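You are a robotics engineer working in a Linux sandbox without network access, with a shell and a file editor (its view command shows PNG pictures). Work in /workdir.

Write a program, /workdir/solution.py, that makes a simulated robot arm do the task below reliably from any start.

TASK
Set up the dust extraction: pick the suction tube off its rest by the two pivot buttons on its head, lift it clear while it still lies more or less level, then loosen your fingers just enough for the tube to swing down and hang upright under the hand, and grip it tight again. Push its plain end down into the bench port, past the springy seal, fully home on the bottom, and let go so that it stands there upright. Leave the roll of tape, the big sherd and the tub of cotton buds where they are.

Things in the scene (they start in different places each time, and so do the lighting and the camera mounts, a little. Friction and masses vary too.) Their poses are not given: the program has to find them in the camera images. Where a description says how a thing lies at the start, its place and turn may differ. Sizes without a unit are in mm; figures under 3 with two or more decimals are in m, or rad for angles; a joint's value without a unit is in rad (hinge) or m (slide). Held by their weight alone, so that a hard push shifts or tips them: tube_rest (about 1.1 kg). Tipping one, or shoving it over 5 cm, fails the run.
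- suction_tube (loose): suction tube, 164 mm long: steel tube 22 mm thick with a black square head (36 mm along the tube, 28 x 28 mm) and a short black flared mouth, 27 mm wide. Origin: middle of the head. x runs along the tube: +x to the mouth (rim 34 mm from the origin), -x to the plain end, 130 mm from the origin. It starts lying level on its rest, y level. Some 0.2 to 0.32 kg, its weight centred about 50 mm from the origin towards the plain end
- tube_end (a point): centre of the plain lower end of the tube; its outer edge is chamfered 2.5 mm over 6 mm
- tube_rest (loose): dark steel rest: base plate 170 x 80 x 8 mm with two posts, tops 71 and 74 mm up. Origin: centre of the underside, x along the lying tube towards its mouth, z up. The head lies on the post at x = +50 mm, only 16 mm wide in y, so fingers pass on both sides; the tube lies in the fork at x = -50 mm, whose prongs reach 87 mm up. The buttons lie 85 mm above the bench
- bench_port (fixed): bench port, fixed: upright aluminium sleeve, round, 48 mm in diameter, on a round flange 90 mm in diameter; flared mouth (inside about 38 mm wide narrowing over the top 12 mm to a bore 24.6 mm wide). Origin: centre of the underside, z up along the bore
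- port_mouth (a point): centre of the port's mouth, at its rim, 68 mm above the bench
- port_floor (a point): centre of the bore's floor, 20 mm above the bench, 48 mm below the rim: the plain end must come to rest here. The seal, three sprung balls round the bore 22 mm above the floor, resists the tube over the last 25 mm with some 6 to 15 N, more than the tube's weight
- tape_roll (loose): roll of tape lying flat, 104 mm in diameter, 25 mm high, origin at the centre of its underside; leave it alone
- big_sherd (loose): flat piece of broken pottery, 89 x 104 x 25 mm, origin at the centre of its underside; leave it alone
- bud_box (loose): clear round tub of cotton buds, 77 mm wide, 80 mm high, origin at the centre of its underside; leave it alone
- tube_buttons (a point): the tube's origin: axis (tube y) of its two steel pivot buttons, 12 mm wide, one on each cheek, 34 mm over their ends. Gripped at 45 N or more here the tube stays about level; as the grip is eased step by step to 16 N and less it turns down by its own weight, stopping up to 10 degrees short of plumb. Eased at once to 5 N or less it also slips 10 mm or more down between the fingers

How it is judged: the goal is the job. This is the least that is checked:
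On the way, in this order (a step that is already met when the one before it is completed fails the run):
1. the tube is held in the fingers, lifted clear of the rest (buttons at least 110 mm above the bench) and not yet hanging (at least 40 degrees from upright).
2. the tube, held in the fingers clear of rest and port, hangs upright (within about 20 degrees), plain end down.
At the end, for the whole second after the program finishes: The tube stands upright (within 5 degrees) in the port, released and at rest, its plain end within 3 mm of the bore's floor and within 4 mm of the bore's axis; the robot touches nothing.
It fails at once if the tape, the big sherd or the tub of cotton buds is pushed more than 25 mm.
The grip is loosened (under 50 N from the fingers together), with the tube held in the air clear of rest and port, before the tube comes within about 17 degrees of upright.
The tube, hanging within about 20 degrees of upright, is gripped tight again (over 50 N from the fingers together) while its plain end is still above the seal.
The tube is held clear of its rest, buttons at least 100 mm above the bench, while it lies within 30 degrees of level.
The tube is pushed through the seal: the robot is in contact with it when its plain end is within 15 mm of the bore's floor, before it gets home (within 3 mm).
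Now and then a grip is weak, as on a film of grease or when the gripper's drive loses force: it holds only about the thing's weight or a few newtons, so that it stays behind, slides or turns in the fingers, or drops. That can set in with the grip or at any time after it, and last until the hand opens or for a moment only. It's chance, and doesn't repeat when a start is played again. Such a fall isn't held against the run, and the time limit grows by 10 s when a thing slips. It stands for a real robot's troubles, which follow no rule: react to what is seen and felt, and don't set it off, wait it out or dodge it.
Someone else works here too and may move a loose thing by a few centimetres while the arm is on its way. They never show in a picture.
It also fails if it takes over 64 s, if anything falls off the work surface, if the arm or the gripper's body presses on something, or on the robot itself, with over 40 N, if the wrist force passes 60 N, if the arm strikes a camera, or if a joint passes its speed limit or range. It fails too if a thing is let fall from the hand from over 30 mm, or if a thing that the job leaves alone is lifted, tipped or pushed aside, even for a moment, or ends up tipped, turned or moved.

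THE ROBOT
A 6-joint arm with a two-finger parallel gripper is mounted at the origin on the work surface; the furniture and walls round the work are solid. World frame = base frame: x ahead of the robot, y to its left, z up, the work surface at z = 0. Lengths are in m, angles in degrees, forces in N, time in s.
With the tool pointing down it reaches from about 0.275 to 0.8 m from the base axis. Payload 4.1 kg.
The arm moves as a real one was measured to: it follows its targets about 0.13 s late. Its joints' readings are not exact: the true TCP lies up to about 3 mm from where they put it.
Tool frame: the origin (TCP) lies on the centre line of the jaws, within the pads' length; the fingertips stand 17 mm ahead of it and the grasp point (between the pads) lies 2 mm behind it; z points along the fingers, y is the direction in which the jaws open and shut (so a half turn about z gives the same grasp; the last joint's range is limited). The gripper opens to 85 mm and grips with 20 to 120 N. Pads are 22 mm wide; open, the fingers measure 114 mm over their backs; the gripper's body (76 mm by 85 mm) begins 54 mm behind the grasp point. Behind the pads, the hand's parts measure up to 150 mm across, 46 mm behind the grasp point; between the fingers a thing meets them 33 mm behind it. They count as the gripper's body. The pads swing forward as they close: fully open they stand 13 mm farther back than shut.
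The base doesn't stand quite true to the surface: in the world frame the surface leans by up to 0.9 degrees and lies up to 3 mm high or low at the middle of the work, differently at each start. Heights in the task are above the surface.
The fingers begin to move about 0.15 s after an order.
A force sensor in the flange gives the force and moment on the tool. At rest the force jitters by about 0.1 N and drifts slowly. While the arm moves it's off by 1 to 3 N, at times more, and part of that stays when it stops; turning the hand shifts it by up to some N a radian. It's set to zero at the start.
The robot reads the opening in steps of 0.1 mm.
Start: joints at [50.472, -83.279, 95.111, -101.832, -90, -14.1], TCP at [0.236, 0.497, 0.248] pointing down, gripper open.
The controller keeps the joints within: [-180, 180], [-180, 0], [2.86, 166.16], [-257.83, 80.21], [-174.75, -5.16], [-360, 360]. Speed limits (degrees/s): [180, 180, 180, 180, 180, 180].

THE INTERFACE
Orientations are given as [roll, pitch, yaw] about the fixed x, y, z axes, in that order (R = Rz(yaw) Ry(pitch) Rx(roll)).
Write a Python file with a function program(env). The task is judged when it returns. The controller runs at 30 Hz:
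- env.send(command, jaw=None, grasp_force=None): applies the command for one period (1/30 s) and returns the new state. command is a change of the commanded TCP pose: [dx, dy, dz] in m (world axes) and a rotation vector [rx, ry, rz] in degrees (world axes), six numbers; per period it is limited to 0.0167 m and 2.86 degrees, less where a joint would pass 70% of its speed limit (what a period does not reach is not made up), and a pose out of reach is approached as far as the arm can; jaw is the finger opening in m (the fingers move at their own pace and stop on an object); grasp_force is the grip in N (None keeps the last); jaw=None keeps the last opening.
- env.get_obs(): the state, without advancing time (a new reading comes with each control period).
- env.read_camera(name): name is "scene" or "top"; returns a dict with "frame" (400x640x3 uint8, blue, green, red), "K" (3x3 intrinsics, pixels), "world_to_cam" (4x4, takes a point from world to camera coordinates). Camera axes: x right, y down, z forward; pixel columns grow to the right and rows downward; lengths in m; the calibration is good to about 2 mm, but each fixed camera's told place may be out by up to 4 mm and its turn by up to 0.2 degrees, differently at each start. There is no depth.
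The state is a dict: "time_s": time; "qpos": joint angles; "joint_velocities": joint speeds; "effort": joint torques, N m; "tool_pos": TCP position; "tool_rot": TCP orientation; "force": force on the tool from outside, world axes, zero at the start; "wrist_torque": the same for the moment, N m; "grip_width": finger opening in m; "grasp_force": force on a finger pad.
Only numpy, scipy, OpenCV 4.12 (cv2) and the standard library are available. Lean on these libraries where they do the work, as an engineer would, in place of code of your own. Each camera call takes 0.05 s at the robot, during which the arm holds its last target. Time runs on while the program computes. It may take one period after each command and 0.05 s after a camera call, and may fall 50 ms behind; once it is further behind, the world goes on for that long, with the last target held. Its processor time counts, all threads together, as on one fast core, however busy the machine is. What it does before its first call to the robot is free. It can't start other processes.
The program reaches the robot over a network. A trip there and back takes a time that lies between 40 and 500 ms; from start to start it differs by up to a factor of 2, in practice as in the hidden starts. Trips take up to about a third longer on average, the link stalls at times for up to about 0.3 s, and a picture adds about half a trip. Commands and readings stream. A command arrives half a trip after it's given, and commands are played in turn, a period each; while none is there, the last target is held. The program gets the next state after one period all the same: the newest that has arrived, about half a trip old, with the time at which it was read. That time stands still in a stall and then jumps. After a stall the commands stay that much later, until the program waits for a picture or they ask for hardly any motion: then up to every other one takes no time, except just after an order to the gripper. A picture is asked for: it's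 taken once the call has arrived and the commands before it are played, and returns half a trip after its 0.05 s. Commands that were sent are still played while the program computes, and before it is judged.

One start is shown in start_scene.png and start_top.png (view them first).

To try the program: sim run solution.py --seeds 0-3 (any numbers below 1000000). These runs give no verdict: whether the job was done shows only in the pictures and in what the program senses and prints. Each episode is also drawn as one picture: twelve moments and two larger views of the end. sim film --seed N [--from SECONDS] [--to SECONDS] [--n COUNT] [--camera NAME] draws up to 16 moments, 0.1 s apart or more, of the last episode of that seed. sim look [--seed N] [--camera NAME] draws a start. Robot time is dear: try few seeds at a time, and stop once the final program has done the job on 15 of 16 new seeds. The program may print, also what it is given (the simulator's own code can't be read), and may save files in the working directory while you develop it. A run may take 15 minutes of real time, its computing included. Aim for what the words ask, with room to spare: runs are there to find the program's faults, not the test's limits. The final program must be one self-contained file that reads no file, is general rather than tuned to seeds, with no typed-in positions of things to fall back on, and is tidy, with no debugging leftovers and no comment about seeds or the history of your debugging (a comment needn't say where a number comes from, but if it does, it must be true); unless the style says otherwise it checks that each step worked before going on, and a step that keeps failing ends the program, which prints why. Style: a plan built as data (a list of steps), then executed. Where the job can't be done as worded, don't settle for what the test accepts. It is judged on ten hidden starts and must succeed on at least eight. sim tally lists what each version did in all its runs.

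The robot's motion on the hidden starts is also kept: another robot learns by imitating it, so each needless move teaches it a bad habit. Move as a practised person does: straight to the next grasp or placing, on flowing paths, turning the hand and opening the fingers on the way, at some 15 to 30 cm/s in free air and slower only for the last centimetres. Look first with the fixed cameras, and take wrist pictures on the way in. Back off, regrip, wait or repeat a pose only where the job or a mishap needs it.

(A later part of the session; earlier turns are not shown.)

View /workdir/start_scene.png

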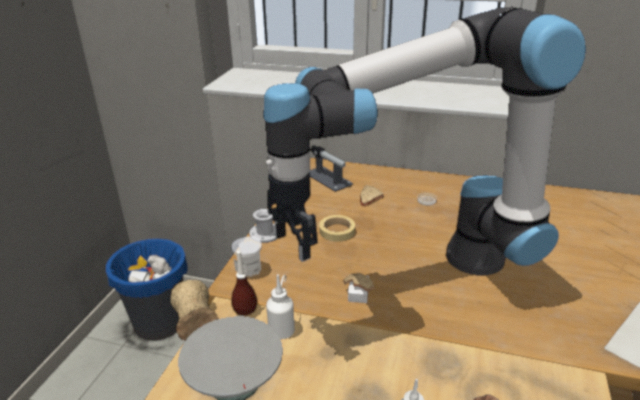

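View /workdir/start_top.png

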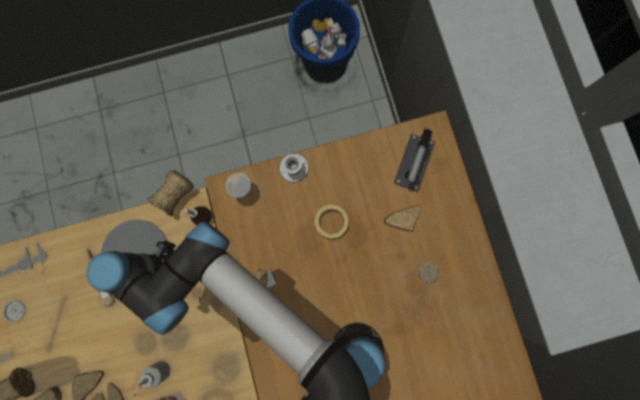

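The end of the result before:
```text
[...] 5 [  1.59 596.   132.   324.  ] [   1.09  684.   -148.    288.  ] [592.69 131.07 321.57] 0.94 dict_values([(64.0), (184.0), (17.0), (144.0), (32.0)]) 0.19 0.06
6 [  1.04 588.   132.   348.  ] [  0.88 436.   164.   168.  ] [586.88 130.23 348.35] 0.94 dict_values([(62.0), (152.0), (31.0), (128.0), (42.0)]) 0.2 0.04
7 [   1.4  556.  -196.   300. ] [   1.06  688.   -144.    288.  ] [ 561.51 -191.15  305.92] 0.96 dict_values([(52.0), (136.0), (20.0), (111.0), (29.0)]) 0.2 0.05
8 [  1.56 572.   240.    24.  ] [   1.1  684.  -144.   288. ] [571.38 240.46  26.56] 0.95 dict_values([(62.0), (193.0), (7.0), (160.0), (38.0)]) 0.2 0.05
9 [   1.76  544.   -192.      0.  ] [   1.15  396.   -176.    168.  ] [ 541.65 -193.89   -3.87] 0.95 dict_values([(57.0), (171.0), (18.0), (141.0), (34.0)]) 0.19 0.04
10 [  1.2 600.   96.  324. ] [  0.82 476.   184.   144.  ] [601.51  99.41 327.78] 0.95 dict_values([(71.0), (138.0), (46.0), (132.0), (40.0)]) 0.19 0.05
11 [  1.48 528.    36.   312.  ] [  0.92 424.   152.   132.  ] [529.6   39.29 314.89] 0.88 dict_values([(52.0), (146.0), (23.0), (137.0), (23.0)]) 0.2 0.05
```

```bash
cd /workdir; sed -i 's/def mkrest(.*/def mkrest(bx=75,by=28.3,p1=9,p2=6,w2=15,br=5):/; s/^BLUR=.*/BLUR=1.0/' vis.py
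cat > exp_body.py <<'E'

import pickle,time
LOG=[];SH=[]
class Arm:
    def __init__(s,env):
        s.env=env; s.st=env.get_obs(); s.pos=s.st['tool_pos'].copy(); s.rot=Rotation.from_euler('xyz',s.st['tool_rot'],degrees=True); s.tag='';s.F=None
    def step(s,pos=None,rot=None,jaw=None,F=None):
        pos=s.pos if pos is None else pos; rot=s.rot if rot is None else rot
        s.st=s.env.send([*(pos-s.pos),*(rot*s.rot.inv()).as_rotvec(degrees=True)],jaw=jaw,grasp_force=F)
        if F is not None: s.F=F
        s.pos,s.rot=np.array(pos),rot; LOG.append(dict(s.st,tag=s.tag,cmd=s.pos,F=s.F))
    def move(s,pos,rot=None,T=1,**k):
        rot=s.rot if rot is None else rot
        p0,r0=s.pos,s.rot; w=(rot*r0.inv()).as_rotvec(); n=int(T*30)
        for i in range(1,n+1):
            u=i/n; u=u*u*(3-2*u); s.step(p0+(pos-p0)*u,Rotation.from_rotvec(w*u)*r0,**k)
    def wait(s,T,**k):
        for _ in range(int(T*30)): s.step(**k)
    def look(s,c):
        sh=s.env.read_camera(c); s.st=s.env.get_obs(); SH.append((s.tag,c,sh,s.st)); return View(sh,s.st)
def down(yaw): return Rotation.from_euler('xyz',[180,0,yaw],degrees=True)
def program(env):
    a=Arm(env)
    try:
        v=a.look('top'); x=fit(v,tube_on_rest,search_tube(v,(.5,0),.3,range(0,360,12),.085,True)[0][1:])['x']
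        p=fit(v,port_at,search_port(v,(.5,0),.4)[0][1:])['x']; print(x,p)
        yaw=(x[2]+90)%180-90
        a.tag='go'; a.move(np.r_[x[:2]*MM,.17],down(yaw),3.0,jaw=.065); a.wait(.3)
        a.tag='hover'; v=a.look('scene'); a.look('top'); h=fit(v,tube_on_rest,x,3); print(h)
        a.tag='down'; a.move(np.r_[x[:2]*MM,.092],T=1); a.tag='close'; a.wait(1.3,jaw=0,F=70); a.look('scene')
        a.tag='lift'; a.move(np.r_[x[:2]*MM,.24],T=1.2); a.wait(.5); a.look('scene')
        a.tag='carry'; a.move(np.r_[p*MM,.235],down(35),T=2.4); a.wait(.6); a.look('scene')
        for F in (50,40,30,25,20,16,13,10):
            a.tag=f'F{F}'; a.wait(.7,F=F); a.look('scene')
        a.tag='tight'; a.wait(1,F=70); a.look('scene'); a.look('top')
    finally:
        pickle.dump((LOG,SH),open(f'/workdir/data/e_{time.time_ns()}.pkl','wb'))
E
cat vis.py exp_body.py > exp.py; sim run exp.py --seeds 0; ls -t data pics | head -40
cat > show.py <<'E'
import pickle,glob,sys,numpy as np
np.set_printoptions(precision=2,suppress=True,linewidth=200)
L,S=pickle.load(open(sorted(glob.glob('data/e_*'))[-int(sys.argv[1])],'rb'))
for l in L[::int(sys.argv[2])]:
    if len(sys.argv)>3 and l['tag'] not in sys.argv[3:]: continue
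    print(f"{l['time_s']:.2f} {l['tag']:6} z {l['cmd'][2]*1e3:.1f} {l['tool_pos']*1e3} w {l['grip_width']*1e3:.1f} F {l['F'] or 0:.0f} {l['grasp_force']:.1f}",l['force'],l['wrist_torque']*1e3)
E
python3 show.py 1 4
```

```text
seed 0: ran (22.02 s, 0.41 s of it while the program computed)
  peaks (forces smoothed over 0.04 s; joint_speed as a share of its limit): {'wrist_N': 4.94, 'joint_speed': 0.34}
  printed:
    [582.9791319   95.40949365 314.79074223] [ 614.9997273  -113.79797918]
    {'x': array([574.53496541,  92.90220862, 315.89769199]), 'colours': {'plate': np.float64(91.0), 'bolt': np.float64(194.0), 'post': np.float64(57.0), 'steel': np.float64(168.0), 'black': np.float64(88.0)}, 'shown': np.float64(1.0), 'match': np.float64(0.8735708796233453), 'cost': np.float64(54.76759310492016)}
seed 0 drawn, picture: /workdir/pics/film_13_0.png
1 run
pics:
film_13_0.png
a.png
b.png
m_scene.png
m_top.png
look_2.png
look_1.png

data:
e_1799213216060388989.pkl
fits.pkl
s11.npz
s10.npz
s9.npz
s8.npz
s7.npz
s6.npz
s5.npz
s4.npz
s3.npz
s2.npz
s1.npz
s0.npz
0.50 go     z 248.3 [236.14 496.72 248.3 ] w 85.4 F 0 0.0 [ 0.02 -0.14  0.04] [-5.15 -3.76  4.48]
0.63 go     z 247.6 [236.17 496.69 248.3 ] w 85.4 F 0 0.0 [-0.06  0.05 -0.17] [-7.73 10.52 -9.41]
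0.78 go     z 246.1 [237.21 495.47 248.07] w 79.9 F 0 0.0 [-1.56  0.92  0.14] [58.21 43.44 -8.14]
0.91 go     z 243.9 [241.4  490.59 247.07] w 65.1 F 0 0.0 [-0.69  0.09 -0.99] [47.17 47.43 -2.06]
1.04 go     z 241.0 [249.1  481.76 245.39] w 65.0 F 0 0.0 [-0.47  1.41  0.68] [53.37 43.5  -3.19]
1.18 go     z 237.5 [259.46 469.84 243.07] w 65.0 F 0 0.0 [ 0.27 -0.3  -0.11] [48.2  21.86  4.33]
1.31 go     z 233.5 [272.75 454.54 240.09] w 65.0 F 0 0.0 [-1.84  1.31 -0.79] [ 44.49  12.23 -12.35]
1.44 go     z 229.2 [288.69 436.17 236.5 ] w 65.0 F 0 0.0 [ 1.41 -1.43 -0.35] [ 15.35 -39.97 -10.96]
1.57 go     z 224.4 [306.77 415.33 232.43] w 65.0 F 0 0.0 [ 0.76  0.4  -0.01] [ 10.12 -25.69 -16.78]
1.71 go     z 219.5 [326.57 392.49 227.97] w 65.0 F 0 0.0 [ 3.1   0.   -0.46] [ -9.5  -58.47 -21.32]
1.84 go     z 214.4 [347.72 368.08 223.2 ] w 65.0 F 0 0.0 [ 2.56 -1.12 -0.64] [-37.52 -50.39 -18.44]
1.98 go     z 209.2 [369.87 342.49 218.2 ] w 65.0 F 0 0.0 [ 3.13 -2.92 -0.01] [ -46.14 -112.23  -24.7 ]
2.11 go     z 203.9 [392.68 316.19 213.11] w 65.0 F 0 0.0 [ 3.56 -1.59  0.06] [ -74.39 -120.2   -32.21]
2.24 go     z 198.8 [415.69 289.52 207.83] w 65.0 F 0 0.0 [ 4.48 -4.01  0.46] [-103.98 -137.94  -48.29]
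2.38 go     z 193.9 [438.63 262.97 202.68] w 65.0 F 0 0.0 [ 2.21 -4.04 -0.02] [-116.61 -118.49  -39.61]
2.51 go     z 189.2 [461.11 236.94 197.61] w 65.0 F 0 0.0 [ 2.62 -5.9  -1.3 ] [-178.86 -148.9   -49.05]
2.64 go     z 184.8 [482.75 211.84 192.72] w 65.0 F 0 0.0 [ 4.51 -5.18 -0.42] [-184.65 -171.46  -65.39]
2.77 go     z 180.8 [503.21 188.11 188.09] w 65.0 F 0 0.0 [ 5.36 -4.82 -2.45] [-198.66 -144.35  -59.46]
2.91 go     z 177.3 [522.1  166.17 183.81] w 65.0 F 0 0.0 [ 5.21 -7.68 -0.57] [-256.63 -167.46  -70.1 ]
3.04 go     z 174.4 [539.09 146.45 179.96] w 65.0 F 0 0.0 [ 3.89 -6.55  1.55] [-222.68 -168.41  -75.49]
3.17 go     z 172.2 [553.78 129.37 176.62] w 65.0 F 0 0.0 [ 3.24 -7.73 -0.94] [-271.91 -146.03  -74.27]
3.30 go     z 170.7 [565.15 116.13 174.02] w 65.0 F 0 0.0 [ 3.86 -8.41 -1.19] [-298.86 -134.46  -70.7 ]
3.44 go     z 170.0 [574.86 104.83 171.81] w 65.0 F 0 0.0 [ 3.32 -8.18  0.75] [-302.31 -131.52  -81.97]
3.58 go     z 170.0 [580.51  98.24 170.53] w 65.0 F 0 0.0 [ 3.6  -8.65 -0.65] [-318.12 -138.51  -79.49]
3.71 go     z 170.0 [582.62  95.78 170.03] w 65.0 F 0 0.0 [ 3.42 -8.53 -0.66] [-295.1  -134.4   -81.66]
4.35 down   z 169.0 [582.98  95.42 170.  ] w 65.0 F 0 0.0 [ 3.25 -8.37 -0.17] [-276.5  -110.88  -82.88]
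4.48 down   z 161.9 [583.    95.41 169.88] w 65.0 F 0 0.0 [ 3.16 -7.91 -0.04] [-272.07 -102.08  -89.77]
4.61 down   z 149.8 [583.08  95.41 167.1 ] w 65.0 F 0 0.0 [ 2.97 -7.9   0.61] [-276.16  -92.63  -86.09]
4.75 down   z 134.9 [583.09  95.41 157.96] w 65.0 F 0 0.0 [ 3.39 -9.84  0.87] [-310.61 -128.41  -92.04]
4.88 down   z 119.5 [583.09  95.41 144.89] w 65.0 F 0 0.0 [ 4.13 -8.97  0.85] [-278.4  -124.97  -90.24]
5.02 down   z 105.7 [583.07  95.41 129.9 ] w 65.0 F 0 0.0 [ 4.12 -9.07 -0.09] [-277.3  -122.31  -87.57]
5.14 down   z 95.8 [583.03  95.41 115.9 ] w 65.0 F 0 0.0 [ 1.94 -9.59 -2.51] [-308.21 -111.16  -93.53]
5.28 down   z 92.0 [582.96  95.41 102.52] w 65.0 F 0 0.0 [ 4.29 -9.03 -0.8 ] [-291.63 -116.59  -95.29]
5.42 close  z 92.0 [582.93  95.41  94.65] w 65.0 F 70 0.0 [ 3.2  -8.35 -1.01] [-308.72 -105.06  -92.3 ]
5.55 close  z 92.0 [582.92  95.41  92.27] w 65.0 F 70 0.0 [ 3.86 -8.7   0.5 ] [-294.12 -130.71  -89.67]
5.68 close  z 92.0 [582.97  95.41  92.02] w 46.9 F 70 0.0 [ 3.86 -8.68  0.14] [-299.69 -124.47  -92.43]
5.82 close  z 92.0 [583.19  95.43  92.35] w 31.8 F 70 68.9 [ 2.74 -8.01  3.88] [-231.75  211.46  -99.32]
5.95 close  z 92.0 [583.17  95.42  92.35] w 31.8 F 70 68.9 [ 3.08 -8.33  3.72] [-252.39   69.38  -93.97]
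6.08 close  z 92.0 [583.17  95.41  92.35] w 31.8 F 70 68.9 [ 2.83 -8.36  4.  ] [-244.88   70.39  -99.09]
6.22 close  z 92.0 [583.16  95.42  92.35] w 31.8 F 70 68.9 [ 2.8  -8.22  3.75] [-242.07   69.43  -97.  ]
6.34 close  z 92.0 [583.16  95.42  92.35] w 31.8 F 70 68.9 [ 3.18 -8.25  3.53] [-240.15   72.56 -100.89]
6.48 close  z 92.0 [583.17  95.42  92.35] w 31.8 F 70 68.9 [ 2.9  -8.08  3.73] [-246.89   68.41 -102.19]
6.83 lift   z 92.3 [583.17  95.42  92.35] w 31.8 F 70 68.9 [ 2.47 -7.85  3.94] [-237.17   70.02  -87.58]
6.97 lift   z 99.8 [583.16  95.41  92.37] w 31.8 F 70 69.0 [ 3.35 -7.91  2.94] [-233.69  -35.41  -95.72]
7.11 lift   z 115.1 [582.77  95.43  94.51] w 31.7 F 70 69.4 [ 2.99 -7.44 -2.74] [-292.22 -159.36  -92.49]
7.24 lift   z 136.0 [582.74  95.4  104.49] w 31.7 F 70 69.5 [ 4.51 -7.88 -5.25] [-385.3  -237.94  -95.42]
7.38 lift   z 159.8 [582.86  95.39 121.57] w 31.7 F 70 69.5 [ 4.58 -8.22 -3.69] [-389.51 -232.14  -85.43]
7.50 lift   z 184.3 [582.96  95.39 141.9 ] w 31.7 F 70 69.5 [ 3.69 -7.9  -2.88] [-360.41 -244.96  -92.12]
7.64 lift   z 207.0 [583.05  95.39 167.42] w 31.7 F 70 69.5 [ 3.55 -8.84 -3.74] [-386.89 -238.13  -95.74]
7.78 lift   z 225.4 [583.09  95.39 191.32] w 31.7 F 70 69.5 [ 3.29 -7.5  -3.18] [-359.4  -227.57  -92.36]
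7.91 lift   z 237.1 [583.1   95.4  212.64] w 31.7 F 70 69.5 [ 3.74 -6.72 -2.03] [-382.99 -242.08  -95.74]
8.04 lift   z 240.0 [583.08  95.4  228.91] w 31.7 F 70 69.5 [ 3.78 -7.73 -3.15] [-361.77 -245.35  -84.42]
8.18 lift   z 240.0 [583.04  95.4  237.73] w 31.7 F 70 69.5 [ 3.21 -8.03 -2.53] [-386.15 -210.51  -89.34]
8.30 lift   z 240.0 [582.95  95.4  239.54] w 31.7 F 70 69.5 [ 3.57 -8.68 -2.99] [-398.4  -221.22  -87.03]
8.44 lift   z 240.0 [582.91  95.4  239.75] w 31.7 F 70 69.5 [ 2.77 -8.6  -2.73] [-396.96 -218.73  -88.88]
8.79 carry  z 240.0 [582.89  95.4  239.76] w 31.7 F 70 69.5 [ 3.32 -8.78 -2.81] [-400.78 -213.6   -82.71]
8.93 carry  z 239.9 [582.91  95.34 239.76] w 31.7 F 70 69.5 [ 3.1  -8.75 -2.33] [-372.51 -219.92  -93.62]
9.06 carry  z 239.7 [583.15  93.75 239.72] w 31.7 F 70 69.5 [ 2.3  -8.38 -3.1 ] [-336.52 -212.8   -84.81]
9.19 carry  z 239.5 [583.88  89.06 239.62] w 31.7 F 70 69.5 [ 3.9  -9.31 -2.67] [-349.07 -252.14  -96.33]
9.32 carry  z 239.2 [584.99  81.87 239.45] w 31.7 F 70 69.5 [ 3.94 -6.91 -3.2 ] [-278.92 -248.    -81.94]
9.45 carry  z 238.9 [586.57  71.62 239.2 ] w 31.7 F 70 69.5 [ 4.32 -6.95 -1.96] [-296.75 -261.94  -89.73]
9.59 carry  z 238.5 [588.59  58.51 238.89] w 31.7 F 70 69.5 [ 5.94 -8.37 -1.98] [-493.52 -289.59  -57.59]
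9.72 carry  z 238.1 [590.23  47.78 238.64] w 31.7 F 70 69.5 [ 4.07 -6.08 -3.87] [-214.23 -301.61  -83.34]
9.86 carry  z 237.7 [592.51  33.03 238.29] w 31.7 F 70 69.5 [ 2.82 -5.86 -2.96] [-200.35 -261.75  -64.62]
9.99 carry  z 237.3 [595.04  16.59 237.89] w 31.7 F 70 69.5 [ 2.6  -2.82 -4.24] [-201.75 -261.78  -61.5 ]
10.12 carry  z 236.9 [597.68  -0.54 237.48] w 31.7 F 70 69.5 [ 5.21 -3.01 -4.1 ] [-136.51 -317.44  -56.22]
10.26 carry  z 236.5 [600.33 -17.9  237.07] w 31.7 F 70 69.5 [ 2.19 -3.65 -4.  ] [-150.83 -283.41  -46.82]
10.39 carry  z 236.1 [602.94 -35.04 236.64] w 31.7 F 70 69.5 [ 4.12 -2.33 -4.12] [ -95.75 -277.83  -33.31]
10.53 carry  z 235.8 [605.47 -51.54 236.25] w 31.7 F 70 69.5 [ 3.54 -3.5  -2.01] [ -88.44 -254.39  -37.35]
10.65 carry  z 235.5 [607.69 -66.03 235.89] w 31.7 F 70 69.5 [ 4.36 -3.1  -1.7 ] [ -52.79 -258.99  -30.69]
10.79 carry  z 235.3 [609.94 -80.87 235.53] w 31.7 F 70 69.5 [ 1.12 -3.82 -2.46] [ -34.62 -242.42  -28.11]
10.93 carry  z 235.1 [611.76 -92.84 235.23] w 31.7 F 70 69.5 [ 2.94 -2.79 -3.9 ] [ -10.41 -218.46   -7.45]
11.06 carry  z 235.0 [ 613.21 -102.46  235.  ] w 31.7 F 70 69.5 [ 3.32 -1.13 -2.43] [  18.63 -239.14  -15.02]
11.19 carry  z 235.0 [ 614.24 -109.26  234.81] w 31.7 F 70 69.5 [ 1.51 -0.34 -3.54] [  13.5  -213.07  -23.71]
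11.32 carry  z 235.0 [ 614.78 -112.84  234.73] w 31.7 F 70 69.5 [ 1.36 -1.35 -3.45] [  -5.11 -195.76  -15.4 ]
11.46 carry  z 235.0 [ 614.9  -113.65  234.71] w 31.7 F 70 69.5 [ 2.75 -0.75 -3.13] [  60.89 -199.06  -20.69]
11.59 carry  z 235.0 [ 614.93 -113.73  234.72] w 31.7 F 70 69.5 [ 2.23 -0.25 -2.81] [  74.92 -199.55  -18.04]
11.72 carry  z 235.0 [ 614.93 -113.73  234.73] w 31.7 F 70 69.5 [ 2.04 -0.29 -3.25] [  82.36 -192.12  -29.21]
12.07 F50    z 235.0 [ 614.93 -113.73  234.74] w 31.7 F 50 69.5 [ 2.23 -0.11 -3.14] [  64.94 -197.86  -14.93]
12.20 F50    z 235.0 [ 614.93 -113.73  234.74] w 31.7 F 50 69.5 [ 2.49 -0.33 -3.05] [  68.76 -203.08  -31.79]
12.33 F50    z 235.0 [ 614.93 -113.74  234.74] w 31.7 F 50 69.5 [ 2.57 -0.19 -2.91] [  72.08 -204.64  -16.9 ]
12.47 F50    z 235.0 [ 614.93 -113.73  234.73] w 31.7 F 50 69.5 [ 2.1  -0.24 -2.82] [  70.25 -190.98  -23.13]
12.61 F50    z 235.0 [ 614.93 -113.73  234.73] w 31.7 F 50 69.5 [ 2.31 -0.55 -3.12] [  73.26 -203.88  -22.41]
12.94 F40    z 235.0 [ 614.93 -113.73  234.73] w 31.7 F 40 69.5 [ 2.29 -0.33 -3.21] [  74.43 -191.63  -26.49]
13.08 F40    z 235.0 [ 614.93 -113.73  234.73] w 31.7 F 40 69.5 [ 2.31 -0.32 -2.99] [  73.3  -206.02  -13.14]
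13.22 F40    z 235.0 [ 614.92 -113.73  234.73] w 31.7 F 40 69.5 [ 2.28 -0.37 -3.09] [  74.05 -196.8   -24.86]
13.35 F40    z 235.0 [ 614.92 -113.73  234.73] w 31.7 F 40 69.5 [ 2.35 -0.39 -2.94] [  73.88 -193.3   -19.92]
13.48 F40    z 235.0 [ 614.93 -113.73  234.73] w 31.7 F 40 69.5 [ 2.2  -0.14 -3.24] [  73.43 -198.07  -23.96]
13.84 F30    z 235.0 [ 614.93 -113.73  234.73] w 31.7 F 30 69.5 [ 2.36 -0.44 -3.34] [  61.85 -201.04  -17.1 ]
13.97 F30    z 235.0 [ 614.93 -113.73  234.73] w 31.7 F 30 69.5 [ 2.01 -0.42 -2.92] [  68.23 -199.94  -23.94]
14.11 F30    z 235.0 [ 614.93 -113.74  234.74] w 31.7 F 30 69.5 [ 2.2  -0.22 -3.01] [  67.85 -196.35  -21.01]
14.24 F30    z 235.0 [ 614.93 -113.74  234.74] w 31.7 F 30 69.5 [ 2.43 -0.23 -2.91] [  79.82 -203.15  -22.52]
14.38 F30    z 235.0 [ 614.93 -113.73  234.73] w 31.7 F 30 69.5 [ 2.13 -0.3  -2.9 ] [  76.27 -196.34  -15.64]
14.72 F25    z 235.0 [ 614.93 -113.74  234.74] w 31.7 F 25 69.5 [ 2.35 -0.58 -2.92] [  75.85 -198.97  -18.72]
14.85 F25    z 235.0 [ 614.93 -113.73  234.74] w 31.7 F 25 69.5 [ 2.24 -0.71 -2.97] [  76.3  -194.13  -19.29]
14.98 F25    z 235.0 [ 614.93 -113.73  234.73] w 31.7 F 25 69.5 [ 2.09 -0.3  -3.14] [  71.74 -199.57  -14.73]
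15.11 F25    z 235.0 [ 614.93 -113.74  234.74] w 31.7 F 25 69.5 [ 2.5  -0.25 -3.49] [  72.76 -205.07  -26.4 ]
15.24 F25    z 235.0 [ 614.93 -113.73  234.72] w 31.7 F 25 69.5 [ 2.49 -0.27 -3.11] [  72.01 -197.69  -26.82]
15.38 F25    z 235.0 [ 614.93 -113.74  234.74] w 31.7 F 25 69.5 [ 1.96 -0.48 -3.3 ] [  70.39 -193.94  -14.71]
15.72 F20    z 235.0 [ 614.93 -113.74  234.74] w 31.7 F 20 69.5 [ 2.38 -0.39 -3.15] [  65.96 -190.96  -16.53]
15.86 F20    z 235.0 [ 614.93 -113.74  234.74] w 31.7 F 20 69.5 [ 2.14 -0.53 -3.16] [  73.22 -204.34  -21.47]
15.99 F20    z 235.0 [ 614.93 -113.74  234.74] w 31.7 F 20 69.5 [ 2.02 -0.53 -3.02] [  79.03 -201.47  -27.35]
16.12 F20    z 235.0 [ 614.92 -113.73  234.73] w 31.7 F 20 69.5 [ 2.52 -0.42 -3.45] [  72.8  -204.5   -18.98]
16.25 F20    z 235.0 [ 614.93 -113.73  234.73] w 31.7 F 20 69.5 [ 2.29 -0.44 -3.3 ] [  68.51 -193.57  -14.81]
16.63 F16    z 235.0 [ 614.93 -113.73  234.74] w 31.7 F 16 69.5 [ 2.12 -0.69 -3.03] [  72.77 -198.09  -21.46]
16.77 F16    z 235.0 [ 614.93 -113.73  234.73] w 31.7 F 16 69.5 [ 2.05 -0.72 -3.23] [  65.28 -205.14  -17.45]
16.90 F16    z 235.0 [ 614.93 -113.74  234.74] w 31.7 F 16 69.5 [ 2.36 -0.16 -3.04] [  69.93 -191.89  -17.48]
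17.03 F16    z 235.0 [ 614.93 -113.73  234.73] w 31.7 F 16 69.5 [ 2.24 -0.47 -3.08] [  81.53 -196.05  -20.89]
17.17 F16    z 235.0 [ 614.93 -113.74  234.74] w 31.7 F 16 69.5 [ 2.14 -0.57 -2.97] [  72.49 -205.42  -24.  ]
17.50 F13    z 235.0 [ 614.93 -113.74  234.74] w 31.7 F 13 69.5 [ 1.94 -0.63 -3.1 ] [  74.14 -190.65  -13.69]
17.64 F13    z 235.0 [ 614.93 -113.73  234.73] w 31.7 F 13 69.5 [ 2.32 -0.67 -3.11] [  57.05 -194.36  -12.9 ]
17.77 F13    z 235.0 [ 614.93 -113.74  234.73] w 31.7 F 13 69.5 [ 2.48 -0.39 -3.13] [  63.44 -186.9   -22.77]
17.91 F13    z 235.0 [ 614.93 -113.73  234.74] w 31.7 F 13 69.5 [ 1.94 -0.5  -3.34] [  72.77 -192.1   -18.09]
18.04 F13    z 235.0 [ 614.93 -113.73  234.73] w 31.7 F 13 69.5 [ 2.18 -0.45 -3.25] [  76.39 -195.25   -7.55]
18.38 F10    z 235.0 [ 614.92 -113.73  234.73] w 31.7 F 10 69.5 [ 1.91 -0.28 -3.11] [  65.67 -200.59  -19.76]
18.51 F10    z 235.0 [ 614.93 -113.73  234.73] w 31.7 F 10 69.5 [ 2.01 -0.32 -3.  ] [  69.06 -185.72  -20.53]
18.65 F10    z 235.0 [ 614.93 -113.73  234.73] w 31.7 F 10 69.5 [ 2.28 -0.36 -3.53] [  65.53 -197.87  -20.8 ]
18.78 F10    z 235.0 [ 614.93 -113.74  234.74] w 31.7 F 10 69.5 [ 2.12 -0.28 -3.12] [  68.18 -197.84  -12.6 ]
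18.92 F10    z 235.0 [ 614.93 -113.73  234.74] w 31.7 F 10 69.5 [ 1.99 -0.38 -3.4 ] [  67.76 -191.86  -16.48]
19.05 F10    z 235.0 [ 614.93 -113.74  234.73] w 31.7 F 10 69.5 [ 2.52 -0.73 -3.14] [  61.45 -187.39  -20.92]
19.39 tight  z 235.0 [ 614.92 -113.73  234.73] w 31.7 F 70 69.5 [ 2.25 -0.27 -2.98] [  72.94 -192.48  -19.48]
19.52 tight  z 235.0 [ 614.93 -113.73  234.73] w 31.7 F 70 69.5 [ 2.52 -0.9  -3.27] [  68.52 -200.1   -21.59]
19.66 tight  z 235.0 [ 614.93 -113.74  234.74] w 31.7 F 70 69.5 [ 2.04 -0.21 -3.19] [  67.17 -205.46  -23.88]
19.79 tight  z 235.0 [ 614.93 -113.74  234.73] w 31.7 F 70 69.5 [ 2.05 -0.3  -3.07] [  67.95 -202.31  -22.35]
19.93 tight  z 235.0 [ 614.93 -113.74  234.74] w 31.7 F 70 69.5 [ 2.4  -0.58 -3.19] [  72.34 -195.04  -11.9 ]
20.05 tight  z 235.0 [ 614.93 -113.73  234.73] w 31.7 F 70 69.5 [ 2.01 -0.56 -3.44] [  63.42 -204.29  -19.71]
20.19 tight  z 235.0 [ 614.92 -113.73  234.73] w 31.7 F 70 69.5 [ 2.48 -0.53 -3.08] [  65.31 -197.24  -22.15]
```

View /workdir/pics/film_13_0.png

```bash
cd /workdir; python3 - <<'E'
s=open('exp_body.py').read()
i=s.index("        for F in (50"); j=s.index("        a.tag='tight'")
s=s[:i]+"""        w=a.st['grip_width']
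        for j in np.r_[32.4,32.8,np.arange(33.0,34.3,.1)]:
            a.tag=f'j{j:.1f}'; a.wait(.55,jaw=j*MM)
            if a.st['grasp_force']<22: a.look('scene')
            if a.st['grasp_force']<7: break
"""+s[j:].replace("a.wait(1,F=70)","a.wait(1,jaw=0,F=70)")
open('exp_body.py','w').write(s)
E
cat vis.py exp_body.py > exp.py; sim run exp.py --seeds 4;python3 show.py 1 3 | grep -E ' (j3|tight|close|lift)'
```

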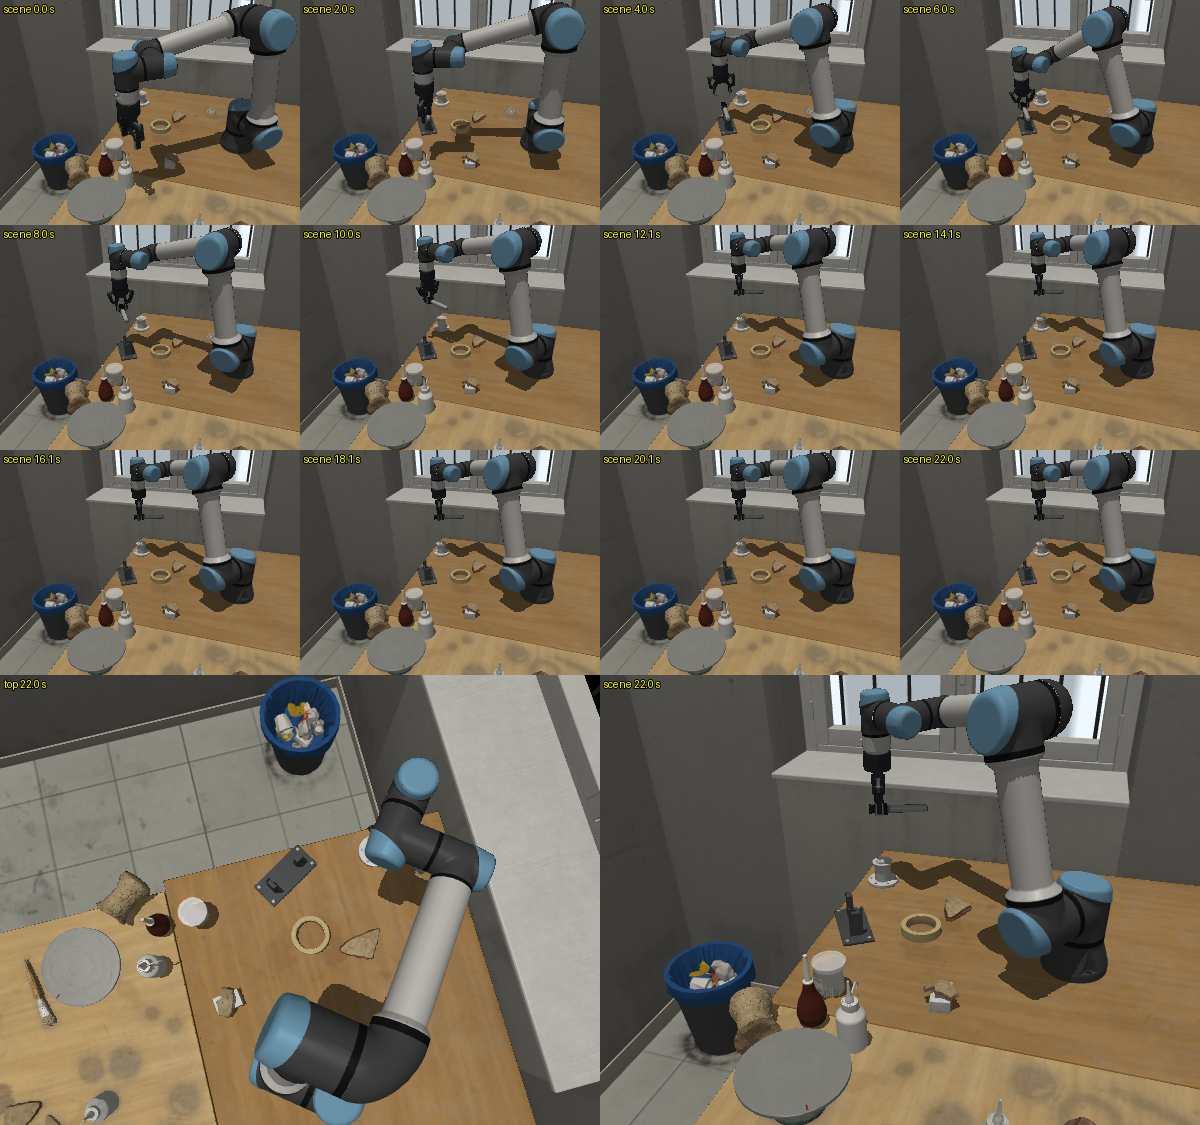

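```text
seed 4: ran (21.37 s, 0.42 s of it while the program computed)
  peaks (forces smoothed over 0.04 s; joint_speed as a share of its limit): {'wrist_N': 5.73, 'joint_speed': 0.33}
  printed:
    [592.56335177 130.70057516 321.18666226] [552.51281207 -94.85850089]
    {'x': array([602.22748341, 126.26478272, 322.09609095]), 'colours': {'plate': np.float64(86.0), 'bolt': np.float64(214.0), 'post': np.float64(49.0), 'steel': np.float64(169.0), 'black': np.float64(67.0)}, 'shown': np.float64(1.0), 'match': np.float64(0.8688045792245046), 'cost': np.float64(59.362901151500765)}
seed 4 drawn, picture: /workdir/pics/film_14_4.png
1 run
5.34 close  z 92.0 [592.51 130.69  97.31] w 65.0 F 70 0.0 [ 1.25  4.17 -0.41] [141.43 -65.6  -46.43]
5.43 close  z 92.0 [592.48 130.69  93.53] w 65.0 F 70 0.0 [ 1.36  5.77 -0.11] [171.44 -46.98 -57.07]
5.54 close  z 92.0 [592.51 130.69  92.22] w 63.6 F 70 0.0 [2.22 4.39 0.06] [138.8  -70.39 -59.88]
5.64 close  z 92.0 [592.56 130.7   92.04] w 49.4 F 70 0.0 [2.26 5.09 0.36] [145.03 -57.28 -63.73]
5.74 close  z 92.0 [592.61 130.72  92.04] w 34.3 F 70 0.2 [2.08 4.62 0.45] [ 183.45 -104.49  -65.19]
5.84 close  z 92.0 [592.79 130.71  92.4 ] w 31.7 F 70 68.9 [1.39 5.08 4.21] [144.35 103.15 -41.42]
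5.93 close  z 92.0 [592.79 130.71  92.4 ] w 31.7 F 70 68.9 [1.1  5.07 4.36] [147.4   85.77 -36.67]
6.04 close  z 92.0 [592.79 130.71  92.4 ] w 31.7 F 70 68.9 [1.31 4.91 4.27] [145.24  98.62 -33.11]
6.14 close  z 92.0 [592.79 130.71  92.41] w 31.7 F 70 68.9 [1.26 4.74 3.86] [151.24  89.12 -31.72]
6.23 close  z 92.0 [592.79 130.71  92.4 ] w 31.7 F 70 68.9 [1.22 4.74 4.1 ] [159.21  96.85 -27.99]
6.34 close  z 92.0 [592.79 130.71  92.41] w 31.7 F 70 68.9 [1.28 4.79 4.22] [160.97 101.06 -34.43]
6.44 close  z 92.0 [592.79 130.71  92.4 ] w 31.7 F 70 68.9 [1.16 4.91 4.4 ] [151.59 103.35 -35.01]
6.54 close  z 92.0 [592.78 130.71  92.4 ] w 31.7 F 70 68.9 [1.28 4.7  4.24] [153.32 100.71 -29.02]
6.79 lift   z 92.3 [592.79 130.71  92.4 ] w 31.7 F 70 68.9 [0.95 4.65 4.28] [149.06  87.5  -35.7 ]
6.88 lift   z 97.1 [592.78 130.71  92.43] w 31.7 F 70 69.0 [2.31 4.76 2.5 ] [ 166.88 -137.07  -36.82]
6.99 lift   z 106.6 [592.4  130.71  93.85] w 31.7 F 70 69.4 [ 3.07  4.67 -2.49] [136.12 -91.59 -60.11]
7.09 lift   z 119.9 [592.31 130.67  99.79] w 31.7 F 70 69.5 [ 1.78  3.98 -4.25] [  24.31 -175.93  -53.08]
7.18 lift   z 136.0 [592.37 130.67 109.18] w 31.7 F 70 69.5 [ 3.01  4.34 -3.56] [  54.77 -193.85  -58.24]
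7.29 lift   z 153.7 [592.46 130.68 124.08] w 31.7 F 70 69.5 [ 3.74  4.44 -2.6 ] [  60.4  -189.12  -49.9 ]
7.39 lift   z 172.2 [592.54 130.68 140.45] w 31.7 F 70 69.5 [ 1.95  3.87 -3.15] [  58.7  -141.97  -53.72]
7.49 lift   z 190.3 [592.61 130.68 158.28] w 31.7 F 70 69.5 [ 1.21  4.68 -2.3 ] [  68.44 -150.61  -59.05]
7.58 lift   z 207.0 [592.65 130.69 175.02] w 31.7 F 70 69.5 [ 1.15  4.46 -3.1 ] [  50.34 -157.61  -56.39]
7.68 lift   z 221.3 [592.69 130.69 192.16] w 31.7 F 70 69.5 [ 2.71  4.49 -2.05] [  40.16 -130.19  -52.85]
7.79 lift   z 232.2 [592.66 130.69 209.08] w 31.7 F 70 69.5 [ 3.7   4.25 -2.35] [  67.88 -164.22  -59.14]
7.89 lift   z 238.7 [592.67 130.69 222.59] w 31.7 F 70 69.5 [ 3.31  5.18 -2.88] [  55.69 -157.97  -49.31]
7.99 lift   z 240.0 [592.65 130.69 232.59] w 31.7 F 70 69.5 [ 2.1   6.39 -2.77] [  83.74 -175.64  -60.5 ]
8.09 lift   z 240.0 [592.63 130.7  238.  ] w 31.7 F 70 69.5 [ 1.64  4.12 -3.11] [  54.27 -148.92  -48.07]
8.18 lift   z 240.0 [592.56 130.69 239.42] w 31.7 F 70 69.5 [ 2.37  4.61 -3.23] [  65.31 -171.29  -65.01]
8.28 lift   z 240.0 [592.51 130.68 239.7 ] w 31.7 F 70 69.5 [ 2.3   5.31 -2.73] [  76.   -170.01  -73.34]
8.39 lift   z 240.0 [592.49 130.69 239.74] w 31.7 F 70 69.5 [ 2.45  5.69 -3.28] [  83.33 -179.06  -59.37]
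11.78 j32.4  z 235.0 [552.45 -94.8  234.78] w 31.7 F 70 69.5 [-0.29  2.35 -2.22] [134.37 -94.82 -16.15]
11.89 j32.4  z 235.0 [552.45 -94.8  234.78] w 31.7 F 70 69.5 [ 0.03  2.71 -2.12] [141.   -98.22  -5.83]
11.99 j32.4  z 235.0 [552.45 -94.8  234.78] w 32.4 F 70 46.6 [-0.26  2.56 -2.12] [144.03 -91.6  -14.74]
12.09 j32.4  z 235.0 [552.44 -94.8  234.78] w 32.6 F 70 43.0 [-0.17  2.83 -1.96] [ 141.92 -106.55  -10.48]
12.19 j32.4  z 235.0 [552.44 -94.81 234.78] w 32.6 F 70 43.0 [-0.33  2.61 -2.27] [134.95 -95.25 -15.51]
12.29 j32.4  z 235.0 [552.44 -94.8  234.78] w 32.6 F 70 43.0 [ 0.12  2.5  -2.55] [141.73 -97.98  -8.6 ]
12.38 j32.8  z 235.0 [552.45 -94.8  234.78] w 32.6 F 70 43.0 [ 0.11  2.49 -1.82] [141.78 -98.1  -11.81]
12.48 j32.8  z 235.0 [552.45 -94.8  234.78] w 32.6 F 70 43.0 [-0.16  3.   -2.32] [ 144.35 -103.53  -20.85]
12.59 j32.8  z 235.0 [552.44 -94.8  234.78] w 32.9 F 70 32.2 [ 0.04  2.59 -1.87] [138.25 -93.44 -12.82]
12.69 j32.8  z 235.0 [552.44 -94.8  234.78] w 32.9 F 70 32.2 [-0.04  2.56 -2.  ] [ 140.42 -106.33   -5.47]
12.78 j32.8  z 235.0 [552.44 -94.8  234.78] w 32.9 F 70 32.2 [ 0.05  2.71 -2.1 ] [133.77 -96.66  -6.66]
12.88 j33.0  z 235.0 [552.44 -94.8  234.78] w 32.9 F 70 32.2 [ 0.1   2.8  -2.11] [143.97 -90.35 -23.76]
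12.98 j33.0  z 235.0 [552.45 -94.8  234.78] w 32.9 F 70 32.2 [ 0.03  2.92 -1.73] [135.52 -89.19  -2.39]
13.09 j33.0  z 235.0 [552.45 -94.8  234.78] w 33.2 F 70 26.9 [-0.21  2.49 -2.22] [144.8  -98.23 -16.99]
13.19 j33.0  z 235.0 [552.44 -94.8  234.77] w 33.2 F 70 26.8 [-0.35  2.57 -2.12] [ 139.7  -108.53  -13.59]
13.29 j33.0  z 235.0 [552.44 -94.8  234.78] w 33.2 F 70 26.8 [-0.05  2.92 -2.37] [133.76 -96.49 -10.74]
13.39 j33.1  z 235.0 [552.44 -94.8  234.78] w 33.2 F 70 26.8 [-0.05  2.87 -2.26] [ 148.88 -105.26  -13.83]
13.49 j33.1  z 235.0 [552.45 -94.8  234.78] w 33.2 F 70 26.8 [-0.02  2.8  -2.07] [138.16 -99.42 -13.92]
13.59 j33.1  z 235.0 [552.44 -94.8  234.78] w 33.2 F 70 24.9 [-0.26  3.07 -1.81] [135.85 -93.64 -14.79]
13.69 j33.1  z 235.0 [552.44 -94.8  234.78] w 33.2 F 70 24.1 [ 0.21  2.72 -2.24] [149.87 -93.57 -14.95]
13.79 j33.1  z 235.0 [552.45 -94.8  234.78] w 33.2 F 70 24.1 [ 0.09  2.66 -2.21] [134.24 -89.46 -14.23]
13.89 j33.1  z 235.0 [552.44 -94.79 234.77] w 33.2 F 70 24.1 [ 0.23  2.8  -1.85] [ 143.72 -100.79   -4.94]
13.99 j33.2  z 235.0 [552.45 -94.8  234.78] w 33.2 F 70 24.1 [ 0.07  3.05 -2.07] [ 141.93 -102.72   -5.25]
14.09 j33.2  z 235.0 [552.44 -94.79 234.77] w 33.2 F 70 24.1 [ 0.2   2.66 -2.05] [ 144.71 -102.01   -7.53]
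14.18 j33.2  z 235.0 [552.44 -94.8  234.78] w 33.3 F 70 21.4 [-0.39  2.78 -2.02] [ 146.29 -101.28   -9.61]
14.29 j33.2  z 235.0 [552.44 -94.8  234.78] w 33.3 F 70 21.4 [ 0.04  2.49 -2.27] [137.78 -99.95  -3.52]
14.38 j33.2  z 235.0 [552.44 -94.8  234.78] w 33.3 F 70 21.4 [-0.1   2.99 -1.87] [147.55 -98.23  -7.4 ]
14.64 j33.3  z 235.0 [552.45 -94.8  234.78] w 33.3 F 70 21.4 [ 0.02  3.1  -2.26] [142.78 -99.75  -9.66]
14.74 j33.3  z 235.0 [552.44 -94.8  234.77] w 33.3 F 70 21.4 [-0.28  2.72 -2.05] [141.75 -98.18 -15.13]
14.83 j33.3  z 235.0 [552.45 -94.8  234.78] w 33.3 F 70 18.7 [-0.09  2.77 -1.79] [ 148.46 -102.04  -11.38]
14.94 j33.3  z 235.0 [552.45 -94.81 234.78] w 33.3 F 70 18.7 [-0.14  2.46 -2.14] [143.27 -95.82 -10.58]
15.04 j33.3  z 235.0 [552.44 -94.8  234.78] w 33.3 F 70 18.7 [ 0.19  2.65 -1.86] [138.2  -92.7  -15.54]
15.29 j33.4  z 235.0 [552.44 -94.8  234.78] w 33.3 F 70 18.7 [-0.13  2.82 -2.21] [ 142.15 -103.83  -12.11]
15.39 j33.4  z 235.0 [552.44 -94.8  234.78] w 33.3 F 70 18.7 [ 0.34  2.58 -1.86] [ 135.1  -104.06  -13.38]
15.49 j33.4  z 235.0 [552.45 -94.8  234.78] w 33.4 F 70 16.4 [ 0.06  2.99 -1.9 ] [146.73 -98.46  -9.57]
15.59 j33.4  z 235.0 [552.45 -94.8  234.78] w 33.4 F 70 16.0 [ 0.03  2.78 -2.08] [131.83 -96.43  -9.65]
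15.69 j33.4  z 235.0 [552.44 -94.8  234.78] w 33.4 F 70 16.0 [-0.39  3.11 -1.72] [ 162.06 -103.88   -6.54]
15.79 j33.4  z 235.0 [552.44 -94.8  234.78] w 33.4 F 70 16.0 [-0.3   2.81 -1.56] [ 147.55 -106.05   -8.5 ]
15.98 j33.5  z 235.0 [552.44 -94.8  234.77] w 33.4 F 70 16.0 [ 0.12  2.71 -1.92] [ 137.38 -109.07  -11.71]
16.13 j33.5  z 235.0 [552.44 -94.8  234.77] w 33.4 F 70 16.0 [-0.14  2.59 -1.73] [ 130.43 -102.58   -8.94]
16.23 j33.5  z 235.0 [552.45 -94.81 234.79] w 33.6 F 70 13.4 [-0.68  2.66 -1.92] [117.78 -59.74 -15.43]
16.32 j33.5  z 235.0 [552.44 -94.81 234.78] w 33.6 F 70 13.3 [-0.37  2.69 -2.08] [117.32 -50.31 -11.93]
16.43 j33.5  z 235.0 [552.43 -94.8  234.77] w 33.6 F 70 13.3 [-0.25  2.58 -2.09] [127.06 -74.98 -10.13]
16.75 j33.6  z 235.0 [552.44 -94.81 234.77] w 33.6 F 70 13.3 [-0.41  2.32 -1.62] [ 96.93 -18.21 -13.01]
16.86 j33.6  z 235.0 [552.43 -94.8  234.76] w 33.6 F 70 13.3 [ 0.08  2.63 -1.88] [ 96.89 -36.76 -12.27]
16.95 j33.6  z 235.0 [552.44 -94.81 234.77] w 33.6 F 70 10.7 [-0.25  2.67 -1.88] [115.52 -58.22  -9.32]
17.06 j33.6  z 235.0 [552.43 -94.8  234.77] w 33.6 F 70 10.6 [-0.38  2.29 -2.35] [127.21 -60.98 -21.04]
17.16 j33.6  z 235.0 [552.43 -94.81 234.77] w 33.6 F 70 10.6 [-0.63  2.6  -2.09] [125.99 -58.83 -13.71]
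17.41 j33.7  z 235.0 [552.43 -94.81 234.77] w 33.6 F 70 10.6 [-0.5   2.55 -2.1 ] [117.61 -65.62 -12.88]
17.51 j33.7  z 235.0 [552.43 -94.81 234.77] w 33.6 F 70 10.6 [-0.24  2.54 -1.69] [118.24 -52.78  -8.62]
17.60 j33.7  z 235.0 [552.44 -94.81 234.77] w 33.7 F 70 8.8 [-0.05  2.03 -1.98] [ 96.57 -19.4  -12.78]
17.71 j33.7  z 235.0 [552.42 -94.82 234.77] w 33.7 F 70 7.9 [-0.32  2.57 -2.11] [70.25  2.79 -5.14]
17.80 j33.7  z 235.0 [552.42 -94.81 234.77] w 33.7 F 70 7.8 [-0.2   2.64 -2.18] [107.91 -33.38 -13.88]
17.90 j33.7  z 235.0 [552.43 -94.8  234.76] w 33.7 F 70 7.8 [ 0.11  2.96 -2.45] [146.89 -94.69 -15.5 ]
18.15 j33.8  z 235.0 [552.42 -94.83 234.77] w 33.7 F 70 7.8 [ 0.09  2.55 -1.78] [ 80.37 -13.78 -11.5 ]
18.26 j33.8  z 235.0 [552.42 -94.82 234.76] w 33.7 F 70 7.8 [ 0.14  2.13 -1.96] [ 42.68   7.8  -11.49]
18.36 j33.8  z 235.0 [552.43 -94.81 234.77] w 33.9 F 70 5.1 [ 0.28  2.07 -2.42] [ 52.28 -14.82  -6.67]
18.46 j33.8  z 235.0 [552.43 -94.81 234.77] w 33.9 F 70 5.1 [ 0.01  2.05 -1.98] [ 72.32 -29.64  -7.49]
18.55 j33.8  z 235.0 [552.42 -94.81 234.76] w 33.9 F 70 5.1 [ 0.38  1.98 -2.15] [ 80.85 -37.   -11.05]
18.81 tight  z 235.0 [552.43 -94.81 234.77] w 33.9 F 70 5.1 [ 0.4   1.81 -2.07] [ 71.94 -23.98  -7.45]
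18.91 tight  z 235.0 [552.42 -94.81 234.76] w 33.9 F 70 5.1 [ 0.21  1.88 -1.94] [ 72.88 -22.82  -8.32]
19.02 tight  z 235.0 [552.42 -94.82 234.77] w 31.7 F 70 69.5 [ 0.01  1.78 -2.3 ] [ 61.69 -34.34  -2.68]
19.11 tight  z 235.0 [552.42 -94.81 234.77] w 31.7 F 70 69.5 [ 0.12  1.91 -2.31] [ 66.2  -16.52 -10.51]
19.22 tight  z 235.0 [552.43 -94.81 234.77] w 31.7 F 70 69.5 [ 0.09  1.72 -2.02] [ 68.27 -22.12  10.43]
19.31 tight  z 235.0 [552.42 -94.81 234.77] w 31.7 F 70 69.5 [-0.15  2.01 -2.38] [ 66.03 -17.41  -6.4 ]
19.42 tight  z 235.0 [552.42 -94.81 234.77] w 31.7 F 70 69.5 [-0.17  2.11 -2.32] [ 63.09 -20.98 -12.84]
19.52 tight  z 235.0 [552.42 -94.81 234.77] w 31.7 F 70 69.5 [ 0.26  2.02 -2.24] [ 71.36 -24.71  -9.02]
19.62 tight  z 235.0 [552.42 -94.81 234.77] w 31.7 F 70 69.5 [ 0.2   2.18 -2.1 ] [ 72.26 -24.3  -13.12]
19.71 tight  z 235.0 [552.42 -94.81 234.77] w 31.7 F 70 69.5 [ 0.08  2.28 -1.94] [ 58.9  -25.03  -3.12]
```

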